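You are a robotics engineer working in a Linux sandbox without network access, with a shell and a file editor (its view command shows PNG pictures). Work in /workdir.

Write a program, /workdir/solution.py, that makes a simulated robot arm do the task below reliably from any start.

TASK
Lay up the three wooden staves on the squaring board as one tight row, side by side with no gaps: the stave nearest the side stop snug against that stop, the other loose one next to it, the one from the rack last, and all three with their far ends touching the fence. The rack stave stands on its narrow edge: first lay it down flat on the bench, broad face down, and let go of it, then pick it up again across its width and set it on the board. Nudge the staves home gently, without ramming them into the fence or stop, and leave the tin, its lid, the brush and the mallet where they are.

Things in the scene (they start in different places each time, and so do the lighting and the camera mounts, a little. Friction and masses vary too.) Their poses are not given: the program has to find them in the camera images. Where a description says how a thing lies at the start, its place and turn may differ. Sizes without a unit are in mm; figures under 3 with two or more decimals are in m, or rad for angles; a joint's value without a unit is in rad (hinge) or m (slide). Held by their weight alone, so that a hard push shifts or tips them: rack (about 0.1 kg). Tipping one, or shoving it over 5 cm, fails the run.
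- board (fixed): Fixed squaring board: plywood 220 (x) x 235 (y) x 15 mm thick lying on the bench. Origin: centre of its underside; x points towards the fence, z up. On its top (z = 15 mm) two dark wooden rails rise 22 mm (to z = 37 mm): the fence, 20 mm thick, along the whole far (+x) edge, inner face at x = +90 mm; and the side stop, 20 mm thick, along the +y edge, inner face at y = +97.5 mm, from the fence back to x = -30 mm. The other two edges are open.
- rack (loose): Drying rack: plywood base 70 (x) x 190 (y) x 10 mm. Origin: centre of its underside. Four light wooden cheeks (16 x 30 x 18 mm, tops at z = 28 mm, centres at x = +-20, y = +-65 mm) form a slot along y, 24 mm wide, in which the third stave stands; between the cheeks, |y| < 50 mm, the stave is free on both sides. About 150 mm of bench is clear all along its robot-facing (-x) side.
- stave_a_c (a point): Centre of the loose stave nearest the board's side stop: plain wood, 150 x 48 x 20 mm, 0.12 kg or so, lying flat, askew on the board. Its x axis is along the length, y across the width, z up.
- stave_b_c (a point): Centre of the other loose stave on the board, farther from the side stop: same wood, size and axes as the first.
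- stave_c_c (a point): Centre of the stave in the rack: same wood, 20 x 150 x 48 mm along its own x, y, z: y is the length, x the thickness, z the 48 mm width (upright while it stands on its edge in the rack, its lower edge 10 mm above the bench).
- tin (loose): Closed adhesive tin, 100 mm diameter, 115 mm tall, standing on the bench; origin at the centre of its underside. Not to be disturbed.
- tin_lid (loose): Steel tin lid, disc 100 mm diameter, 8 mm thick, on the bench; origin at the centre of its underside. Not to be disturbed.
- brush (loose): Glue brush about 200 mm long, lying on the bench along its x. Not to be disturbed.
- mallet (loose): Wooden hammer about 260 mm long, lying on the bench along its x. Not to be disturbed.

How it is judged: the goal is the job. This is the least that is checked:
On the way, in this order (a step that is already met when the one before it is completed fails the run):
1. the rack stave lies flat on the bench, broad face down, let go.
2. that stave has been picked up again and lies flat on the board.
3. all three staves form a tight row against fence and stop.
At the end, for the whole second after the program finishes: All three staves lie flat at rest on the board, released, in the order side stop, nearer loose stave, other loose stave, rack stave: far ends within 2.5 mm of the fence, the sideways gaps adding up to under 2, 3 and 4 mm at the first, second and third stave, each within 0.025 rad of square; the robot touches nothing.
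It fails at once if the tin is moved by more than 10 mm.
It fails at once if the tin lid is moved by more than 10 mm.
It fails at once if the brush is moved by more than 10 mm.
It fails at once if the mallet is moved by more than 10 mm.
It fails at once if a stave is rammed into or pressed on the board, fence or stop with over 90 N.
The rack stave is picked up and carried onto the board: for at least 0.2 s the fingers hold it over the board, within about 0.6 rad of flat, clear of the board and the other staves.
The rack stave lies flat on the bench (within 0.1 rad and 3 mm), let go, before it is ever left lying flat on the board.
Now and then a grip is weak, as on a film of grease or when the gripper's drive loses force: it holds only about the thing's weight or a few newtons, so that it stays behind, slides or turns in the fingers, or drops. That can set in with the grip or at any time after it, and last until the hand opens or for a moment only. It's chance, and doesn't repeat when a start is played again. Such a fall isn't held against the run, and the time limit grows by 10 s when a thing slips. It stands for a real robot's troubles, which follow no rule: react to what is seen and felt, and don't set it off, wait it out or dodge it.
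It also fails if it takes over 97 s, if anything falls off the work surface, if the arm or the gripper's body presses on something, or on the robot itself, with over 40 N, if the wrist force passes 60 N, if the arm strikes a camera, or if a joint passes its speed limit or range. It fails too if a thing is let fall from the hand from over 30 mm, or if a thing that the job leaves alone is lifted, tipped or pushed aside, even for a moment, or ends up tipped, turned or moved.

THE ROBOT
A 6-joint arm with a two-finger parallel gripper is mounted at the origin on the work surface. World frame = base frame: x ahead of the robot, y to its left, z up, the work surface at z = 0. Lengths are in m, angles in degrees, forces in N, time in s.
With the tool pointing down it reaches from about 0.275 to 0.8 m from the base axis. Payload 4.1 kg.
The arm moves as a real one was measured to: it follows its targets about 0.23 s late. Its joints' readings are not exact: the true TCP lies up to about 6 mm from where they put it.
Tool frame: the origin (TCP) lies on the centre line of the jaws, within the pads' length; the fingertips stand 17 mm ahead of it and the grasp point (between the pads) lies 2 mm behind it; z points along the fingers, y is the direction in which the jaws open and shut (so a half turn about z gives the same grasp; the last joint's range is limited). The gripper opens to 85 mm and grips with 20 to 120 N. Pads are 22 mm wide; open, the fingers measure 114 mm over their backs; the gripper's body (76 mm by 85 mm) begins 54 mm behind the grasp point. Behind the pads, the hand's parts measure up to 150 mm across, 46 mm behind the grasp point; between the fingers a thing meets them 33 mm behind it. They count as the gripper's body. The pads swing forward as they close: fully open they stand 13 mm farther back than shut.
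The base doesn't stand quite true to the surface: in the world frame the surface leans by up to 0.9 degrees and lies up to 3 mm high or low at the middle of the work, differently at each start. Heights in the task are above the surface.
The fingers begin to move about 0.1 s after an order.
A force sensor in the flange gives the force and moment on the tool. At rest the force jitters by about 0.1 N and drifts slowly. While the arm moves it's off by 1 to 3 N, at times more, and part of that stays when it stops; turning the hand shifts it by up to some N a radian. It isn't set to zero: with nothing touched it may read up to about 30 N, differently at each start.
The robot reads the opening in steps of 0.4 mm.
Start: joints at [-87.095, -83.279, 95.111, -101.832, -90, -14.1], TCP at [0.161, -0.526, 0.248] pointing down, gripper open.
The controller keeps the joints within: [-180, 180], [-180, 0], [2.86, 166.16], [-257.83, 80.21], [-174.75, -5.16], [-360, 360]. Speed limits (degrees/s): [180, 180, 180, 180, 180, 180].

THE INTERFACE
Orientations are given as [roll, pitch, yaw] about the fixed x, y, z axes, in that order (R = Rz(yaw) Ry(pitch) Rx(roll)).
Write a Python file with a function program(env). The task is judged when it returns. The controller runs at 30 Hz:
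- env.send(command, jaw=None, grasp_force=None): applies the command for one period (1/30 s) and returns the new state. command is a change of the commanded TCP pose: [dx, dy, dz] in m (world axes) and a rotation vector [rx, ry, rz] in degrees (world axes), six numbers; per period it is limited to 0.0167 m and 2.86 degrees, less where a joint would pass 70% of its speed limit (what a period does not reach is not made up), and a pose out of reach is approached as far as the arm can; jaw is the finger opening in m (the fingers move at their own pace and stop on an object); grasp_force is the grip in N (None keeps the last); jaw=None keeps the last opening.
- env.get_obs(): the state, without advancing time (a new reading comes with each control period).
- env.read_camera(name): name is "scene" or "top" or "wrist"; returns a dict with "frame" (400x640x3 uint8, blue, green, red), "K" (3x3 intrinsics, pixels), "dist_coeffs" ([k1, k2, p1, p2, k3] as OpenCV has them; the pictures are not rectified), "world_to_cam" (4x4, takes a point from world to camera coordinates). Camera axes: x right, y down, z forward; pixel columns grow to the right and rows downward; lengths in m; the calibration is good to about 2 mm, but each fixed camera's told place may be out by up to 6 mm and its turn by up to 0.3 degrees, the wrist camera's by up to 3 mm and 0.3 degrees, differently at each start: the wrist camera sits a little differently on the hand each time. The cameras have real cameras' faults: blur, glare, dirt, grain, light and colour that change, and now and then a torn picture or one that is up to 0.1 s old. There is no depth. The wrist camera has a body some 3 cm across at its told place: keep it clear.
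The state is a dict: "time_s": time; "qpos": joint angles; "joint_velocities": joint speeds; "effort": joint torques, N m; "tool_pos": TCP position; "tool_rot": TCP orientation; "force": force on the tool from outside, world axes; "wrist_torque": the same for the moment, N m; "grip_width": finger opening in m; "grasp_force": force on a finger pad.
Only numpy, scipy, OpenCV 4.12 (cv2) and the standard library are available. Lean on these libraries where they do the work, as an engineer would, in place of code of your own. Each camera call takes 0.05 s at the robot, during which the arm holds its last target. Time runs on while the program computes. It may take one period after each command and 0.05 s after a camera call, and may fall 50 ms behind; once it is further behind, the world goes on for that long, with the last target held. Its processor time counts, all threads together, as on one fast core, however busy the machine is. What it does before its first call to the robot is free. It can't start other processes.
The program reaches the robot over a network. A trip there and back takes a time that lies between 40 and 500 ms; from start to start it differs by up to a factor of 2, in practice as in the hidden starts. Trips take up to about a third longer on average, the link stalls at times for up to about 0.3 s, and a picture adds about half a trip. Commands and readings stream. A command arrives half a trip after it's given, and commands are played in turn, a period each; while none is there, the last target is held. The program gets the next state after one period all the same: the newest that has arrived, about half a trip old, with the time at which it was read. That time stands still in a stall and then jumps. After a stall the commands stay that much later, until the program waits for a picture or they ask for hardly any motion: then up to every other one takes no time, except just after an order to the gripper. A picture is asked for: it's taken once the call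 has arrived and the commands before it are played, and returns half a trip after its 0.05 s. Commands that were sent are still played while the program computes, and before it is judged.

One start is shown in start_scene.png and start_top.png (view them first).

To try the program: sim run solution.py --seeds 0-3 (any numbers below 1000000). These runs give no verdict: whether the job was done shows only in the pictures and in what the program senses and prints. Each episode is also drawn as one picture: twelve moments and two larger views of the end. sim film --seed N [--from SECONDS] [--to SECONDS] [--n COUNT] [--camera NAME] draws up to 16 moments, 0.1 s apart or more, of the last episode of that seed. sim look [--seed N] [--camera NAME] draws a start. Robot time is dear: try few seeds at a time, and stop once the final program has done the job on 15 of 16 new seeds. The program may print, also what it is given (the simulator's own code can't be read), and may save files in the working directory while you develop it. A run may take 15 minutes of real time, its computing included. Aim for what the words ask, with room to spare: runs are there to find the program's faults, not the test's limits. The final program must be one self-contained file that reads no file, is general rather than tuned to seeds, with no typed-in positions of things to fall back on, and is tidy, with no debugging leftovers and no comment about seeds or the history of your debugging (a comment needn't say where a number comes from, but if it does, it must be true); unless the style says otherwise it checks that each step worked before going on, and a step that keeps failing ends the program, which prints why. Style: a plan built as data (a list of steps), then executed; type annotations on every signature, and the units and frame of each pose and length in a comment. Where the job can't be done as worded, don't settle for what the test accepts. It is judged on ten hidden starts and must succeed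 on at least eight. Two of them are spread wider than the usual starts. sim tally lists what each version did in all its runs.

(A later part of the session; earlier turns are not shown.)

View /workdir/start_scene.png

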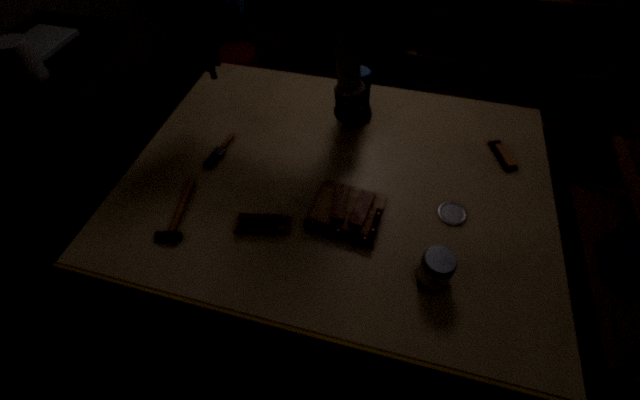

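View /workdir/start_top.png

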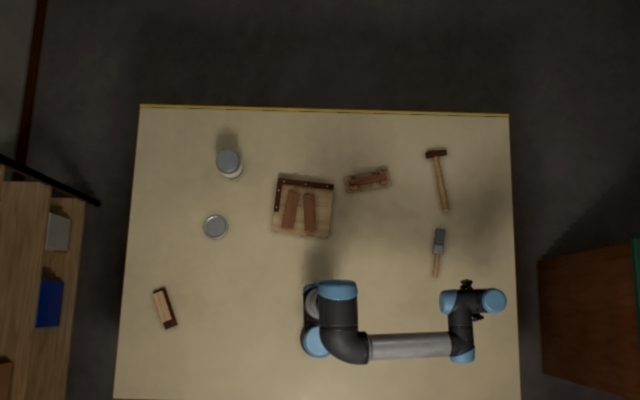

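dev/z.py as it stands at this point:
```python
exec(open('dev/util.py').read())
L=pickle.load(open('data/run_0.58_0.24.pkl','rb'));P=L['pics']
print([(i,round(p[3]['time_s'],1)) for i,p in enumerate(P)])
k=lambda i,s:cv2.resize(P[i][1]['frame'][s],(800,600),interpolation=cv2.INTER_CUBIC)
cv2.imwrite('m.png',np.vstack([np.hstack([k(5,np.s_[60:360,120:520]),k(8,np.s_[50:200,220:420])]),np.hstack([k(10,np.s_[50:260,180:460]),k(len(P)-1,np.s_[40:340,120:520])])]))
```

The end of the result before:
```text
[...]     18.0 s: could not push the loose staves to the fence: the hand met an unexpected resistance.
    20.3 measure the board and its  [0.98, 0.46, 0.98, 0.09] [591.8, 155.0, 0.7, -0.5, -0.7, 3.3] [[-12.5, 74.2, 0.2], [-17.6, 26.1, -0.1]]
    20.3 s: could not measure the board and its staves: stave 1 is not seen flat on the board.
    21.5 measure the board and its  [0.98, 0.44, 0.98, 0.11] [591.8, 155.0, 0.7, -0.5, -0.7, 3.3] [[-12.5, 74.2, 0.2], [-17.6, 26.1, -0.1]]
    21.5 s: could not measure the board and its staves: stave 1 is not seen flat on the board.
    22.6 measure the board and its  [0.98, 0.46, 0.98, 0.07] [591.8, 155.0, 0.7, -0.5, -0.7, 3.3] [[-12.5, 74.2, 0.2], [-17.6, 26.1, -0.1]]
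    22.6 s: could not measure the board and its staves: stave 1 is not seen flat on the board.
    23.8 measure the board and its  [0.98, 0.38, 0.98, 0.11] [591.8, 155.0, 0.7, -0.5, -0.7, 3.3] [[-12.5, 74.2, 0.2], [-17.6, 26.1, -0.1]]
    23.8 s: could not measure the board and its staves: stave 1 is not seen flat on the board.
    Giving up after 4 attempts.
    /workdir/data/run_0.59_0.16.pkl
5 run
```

```bash
cd /workdir; python3 - <<'E'
import pickle,numpy as np
np.set_printoptions(precision=1,suppress=True,linewidth=200)
L=pickle.load(open('data/run_0.59_0.16.pkl','rb'));g=np.array(L['log']);a,b,d,f=L['marks'][1]
w=g[b-12:b+16];print(np.c_[w[:,0],(w[:,1:4]-w[0,4:7])*1e3,(w[:,4:7]-w[0,4:7])*1e3,w[:,7:10]-f])
L=pickle.load(open('data/run_0.45_0.10.pkl','rb'));g=np.array(L['log'])
for i in (3,4):
  a,b,d,f=L['marks'][i]
  w=g[a:b+2:4];print(np.c_[w[:,0],(w[:,6:7])*1e3,w[:,7:10]-f,w[:,10]*1e3,w[:,11]].T)
E
cat > dev/show.py <<'E'
exec(open('dev/util.py').read())
ims=[]
for arg in sys.argv[1:]:
    f,t=arg.split('@');L=pickle.load(open(f'data/run_{f}.pkl','rb'));P=L['pics']
    i=int(np.argmin([abs(p[3]['time_s']-float(t)) for p in P]));v=View(P[i][1],WRIST_FRINGE)
    F=[x for x in L['fits'] if x[0]==i];v.camera=F[0][1][-1]
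    if len(F)==5 and len(F[0][1])==2:F=[max(F,key=lambda x:x[5])]
    r=v.colour@RED
    ims.append(np.hstack([draw(v,[(x[4],x[2]) for x in F[:4]]),cv2.resize(cv2.cvtColor(np.clip((r-np.median(r))*500+70,0,255).astype(np.uint8),8),None,fx=1.5,fy=1.5)]))
cv2.imwrite('m.png',np.vstack(ims))
E
python3 dev/show.py 0.52_-0.31@97.4 0.52_-0.31@56 0.45_0.10@38
```

View /workdir/m.png

```text
[[ 17.    1.4   0.1   0.1   0.    0.    0.   -0.7  -0.6  -1. ]
 [ 17.    1.5   0.1   0.1   0.2  -0.    0.   -0.7  -0.7  -0.9]
 [ 17.    1.7   0.1   0.1   0.3  -0.    0.   -0.7  -1.1  -1. ]
 [ 17.1   1.8   0.1   0.1   0.4   0.   -0.   -0.4  -1.   -0.9]
 [ 17.1   1.9   0.1   0.1   0.5   0.    0.   -0.4  -1.1  -0.8]
 [ 17.1   2.    0.1   0.1   0.7   0.    0.    0.   -0.9  -0.5]
 [ 17.2   2.2   0.1   0.1   0.8   0.    0.   -0.3  -1.   -0.7]
 [ 17.2   2.3   0.1   0.1   1.    0.    0.   -0.3  -0.7  -0.7]
 [ 17.2   2.5   0.1   0.1   1.    0.   -0.   -3.7  -1.2   1.9]
 [ 17.3   2.5   0.1   0.1   1.1   0.   -0.   -5.7  -1.2   3.4]
 [ 17.3   2.6   0.1   0.1   1.1   0.   -0.   -7.5  -1.8   4.7]
 [ 17.3   0.6   0.    0.1   1.1   0.   -0.   -8.7  -1.9   5.8]
 [ 17.4   0.2  -0.    0.1   1.2   0.1  -0.  -11.1  -2.2   7.4]
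 [ 17.4  -0.5  -0.1   0.    1.2   0.1  -0.  -12.7  -2.6   8.7]
 [ 17.4  -1.5  -0.1   0.    1.3   0.1  -0.  -14.3  -3.1   9.9]
 [ 17.5  -2.5  -0.2   0.    1.2   0.1  -0.1 -14.7  -2.9  10.2]
 [ 17.5  -3.3  -0.2   0.    1.2   0.1  -0.  -11.6  -2.6   7.8]
 [ 17.5  -3.9  -0.2   0.    1.1   0.1   0.   -7.6  -2.    4.2]
 [ 17.6  -4.3  -0.3   0.    0.9   0.1   0.   -0.7  -0.8  -0.9]
 [ 17.6  -4.5  -0.3  -0.    0.8   0.1   0.1  -0.1  -0.6  -0.5]
 [ 17.6  -4.4  -0.3  -0.    0.5   0.    0.1   0.2  -0.3  -0.6]
 [ 17.7  -4.1  -0.3   0.   -0.2  -0.    0.1   0.3  -0.3  -0.6]
 [ 17.7  -3.6  -0.2   0.   -0.7  -0.1   0.1   0.1  -0.8  -0.6]
 [ 17.7  -3.2  -0.2   0.   -1.4  -0.1   0.    0.6  -0.6  -0.5]
 [ 17.8  -3.1  -0.2   0.   -2.2  -0.1   0.    0.8   0.1  -0.4]
 [ 17.8   0.3   0.3  -1.6  -2.5  -0.2   0.    0.3  -0.1  -0.2]
 [ 17.8   0.3   0.3  -1.6  -2.9  -0.2   0.    0.3  -0.2   0. ]
 [ 17.9   0.3   0.3  -1.6  -3.1  -0.2   0.    0.1  -0.3  -0.4]]
[[36.8 36.9 37.1 37.2 37.3 37.5 37.6 37.7 37.9 38.  38.1 38.3 38.4 38.5 38.7 38.8 38.9 39.1 39.2 39.3 39.4 39.6 39.7 39.9 40.  40.1 40.3 40.4 40.5 40.7]
 [63.3 63.5 62.4 57.6 52.2 49.3 48.9 48.9 48.9 48.6 48.2 48.  47.6 47.3 47.  46.7 46.3 46.  45.7 45.4 45.2 44.9 44.7 44.5 44.4 44.2 44.1 44.1 44.  43.9]
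 [-0.4 -0.7 -1.1 -0.8 -0.8 -0.6 -0.3 -0.4 -0.8 -0.9  0.2  0.3  0.3  0.1  0.4  0.3  0.4  0.5  0.7  0.5  0.4  0.7  0.9  1.   1.3  1.5  1.6  1.7  1.9  1.9]
 [-0.3  0.3 -0.4 -0.9 -0.4  1.   1.2  1.   1.4  0.5  0.7  1.   0.8  0.7  0.4  0.6  0.7  0.4  0.8  0.8  0.8  0.6  1.   1.1  1.5  1.5  1.7  1.8  2.1  2.1]
 [-0.1 -0.1  2.6  3.5  2.9  2.2  2.   1.9  2.   2.7 -2.  -1.3 -1.  -1.1 -1.6 -0.9 -0.8 -1.1 -1.2 -0.3 -0.7  0.8  1.7  3.1  4.   4.8  5.4  6.4  6.7  7.5]
 [19.4 19.4 19.4 19.4 19.4 19.4 19.4 19.4 19.4 19.4 19.4 19.4 19.4 19.4 19.4 19.4 19.4 19.4 19.4 19.4 19.4 19.4 19.4 19.4 19.4 19.4 19.4 19.4 19.4 19.4]
 [27.2 27.2 27.4 27.7 28.2 28.3 28.3 28.3 28.3 28.4 28.1 28.2 28.2 28.2 28.2 28.2 28.2 28.2 28.2 28.2 28.2 28.4 28.5 28.7 28.8 28.9 29.  29.1 29.2 29.3]]
[[51.2 51.4 51.5 51.6 51.8 51.9 52.  52.2 52.3 52.4 52.6 52.7 52.8 53.  53.1 53.2 53.4 53.5 53.6 53.6 53.9 54.  54.2 54.3 54.4 54.6 54.7 54.8 55.  55.1 55.2 55.4 55.5 55.6 55.8 55.9 56.  56.2 56.3
  56.4 56.6 56.7]
 [58.5 58.5 57.3 52.7 46.1 40.8 38.7 38.5 38.5 38.4 38.  37.7 37.3 37.  36.6 36.3 36.  35.6 35.5 35.5 34.8 34.7 34.3 34.  33.7 33.5 33.2 32.9 32.6 32.4 32.1 31.9 31.6 31.3 31.1 30.8 30.5 30.3 30.
  29.7 29.5 29.4]
 [ 0.1  0.6 -0.5 -0.4  0.5 -0.6  0.1  0.3  0.3  0.2  0.3  0.2  0.5  0.3  0.5  0.2  0.2 -0.2 -0.  -0.   0.   0.  -0.1 -0.1 -0.4 -0.4  0.2 -0.2 -0.  -0.   0.1 -0.  -0.1  0.3  0.5  0.3  0.1  0.   0.1
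   0.1  0.1 -0.8]
 [ 0.1  0.  -0.2  0.6  0.3  0.1  0.5  0.6  0.4  0.3  0.7  0.4  0.3  0.6  0.2 -0.   0.2  0.2  0.2  0.2  0.5  0.5  0.2  0.6  0.3  0.2 -0.3 -0.  -0.1 -0.3 -0.  -0.1 -0.2 -0.3 -0.1 -0.2 -0.5 -0.3 -0.2
  -0.2 -0.5  0.1]
 [-0.  -0.1  0.1  0.8  0.2 -0.3 -0.2  0.2  0.3  0.1 -0.2 -0.3 -0.2 -0.2  0.1 -0.   0.1  0.5  0.2  0.2  0.1  0.1  0.3  0.1  2.1  3.1  3.2  3.3  3.3  2.9  3.3  3.1  3.3  3.2  3.3  2.9  3.1  2.8  2.7
   2.7  3.   8. ]
 [47.4 47.4 47.4 47.4 47.4 47.4 47.4 47.4 47.4 47.4 47.4 47.4 47.4 47.4 47.4 47.4 47.4 47.4 47.4 47.4 47.4 47.4 47.4 47.4 47.8 47.8 47.8 47.8 47.8 47.8 47.8 47.8 47.8 47.8 47.8 47.8 47.8 47.8 47.8
  47.8 47.8 47.8]
 [18.1 18.1 18.1 18.1 18.1 18.1 18.2 18.1 18.2 18.1 18.1 18.1 18.2 18.1 18.1 18.1 18.1 18.1 18.1 18.1 18.1 18.1 18.1 18.1 18.1 18.2 18.1 18.1 18.1 18.1 18.1 18.1 18.1 18.1 18.1 18.1 18.2 18.1 18.2
  18.1 18.2 18.4]]
```

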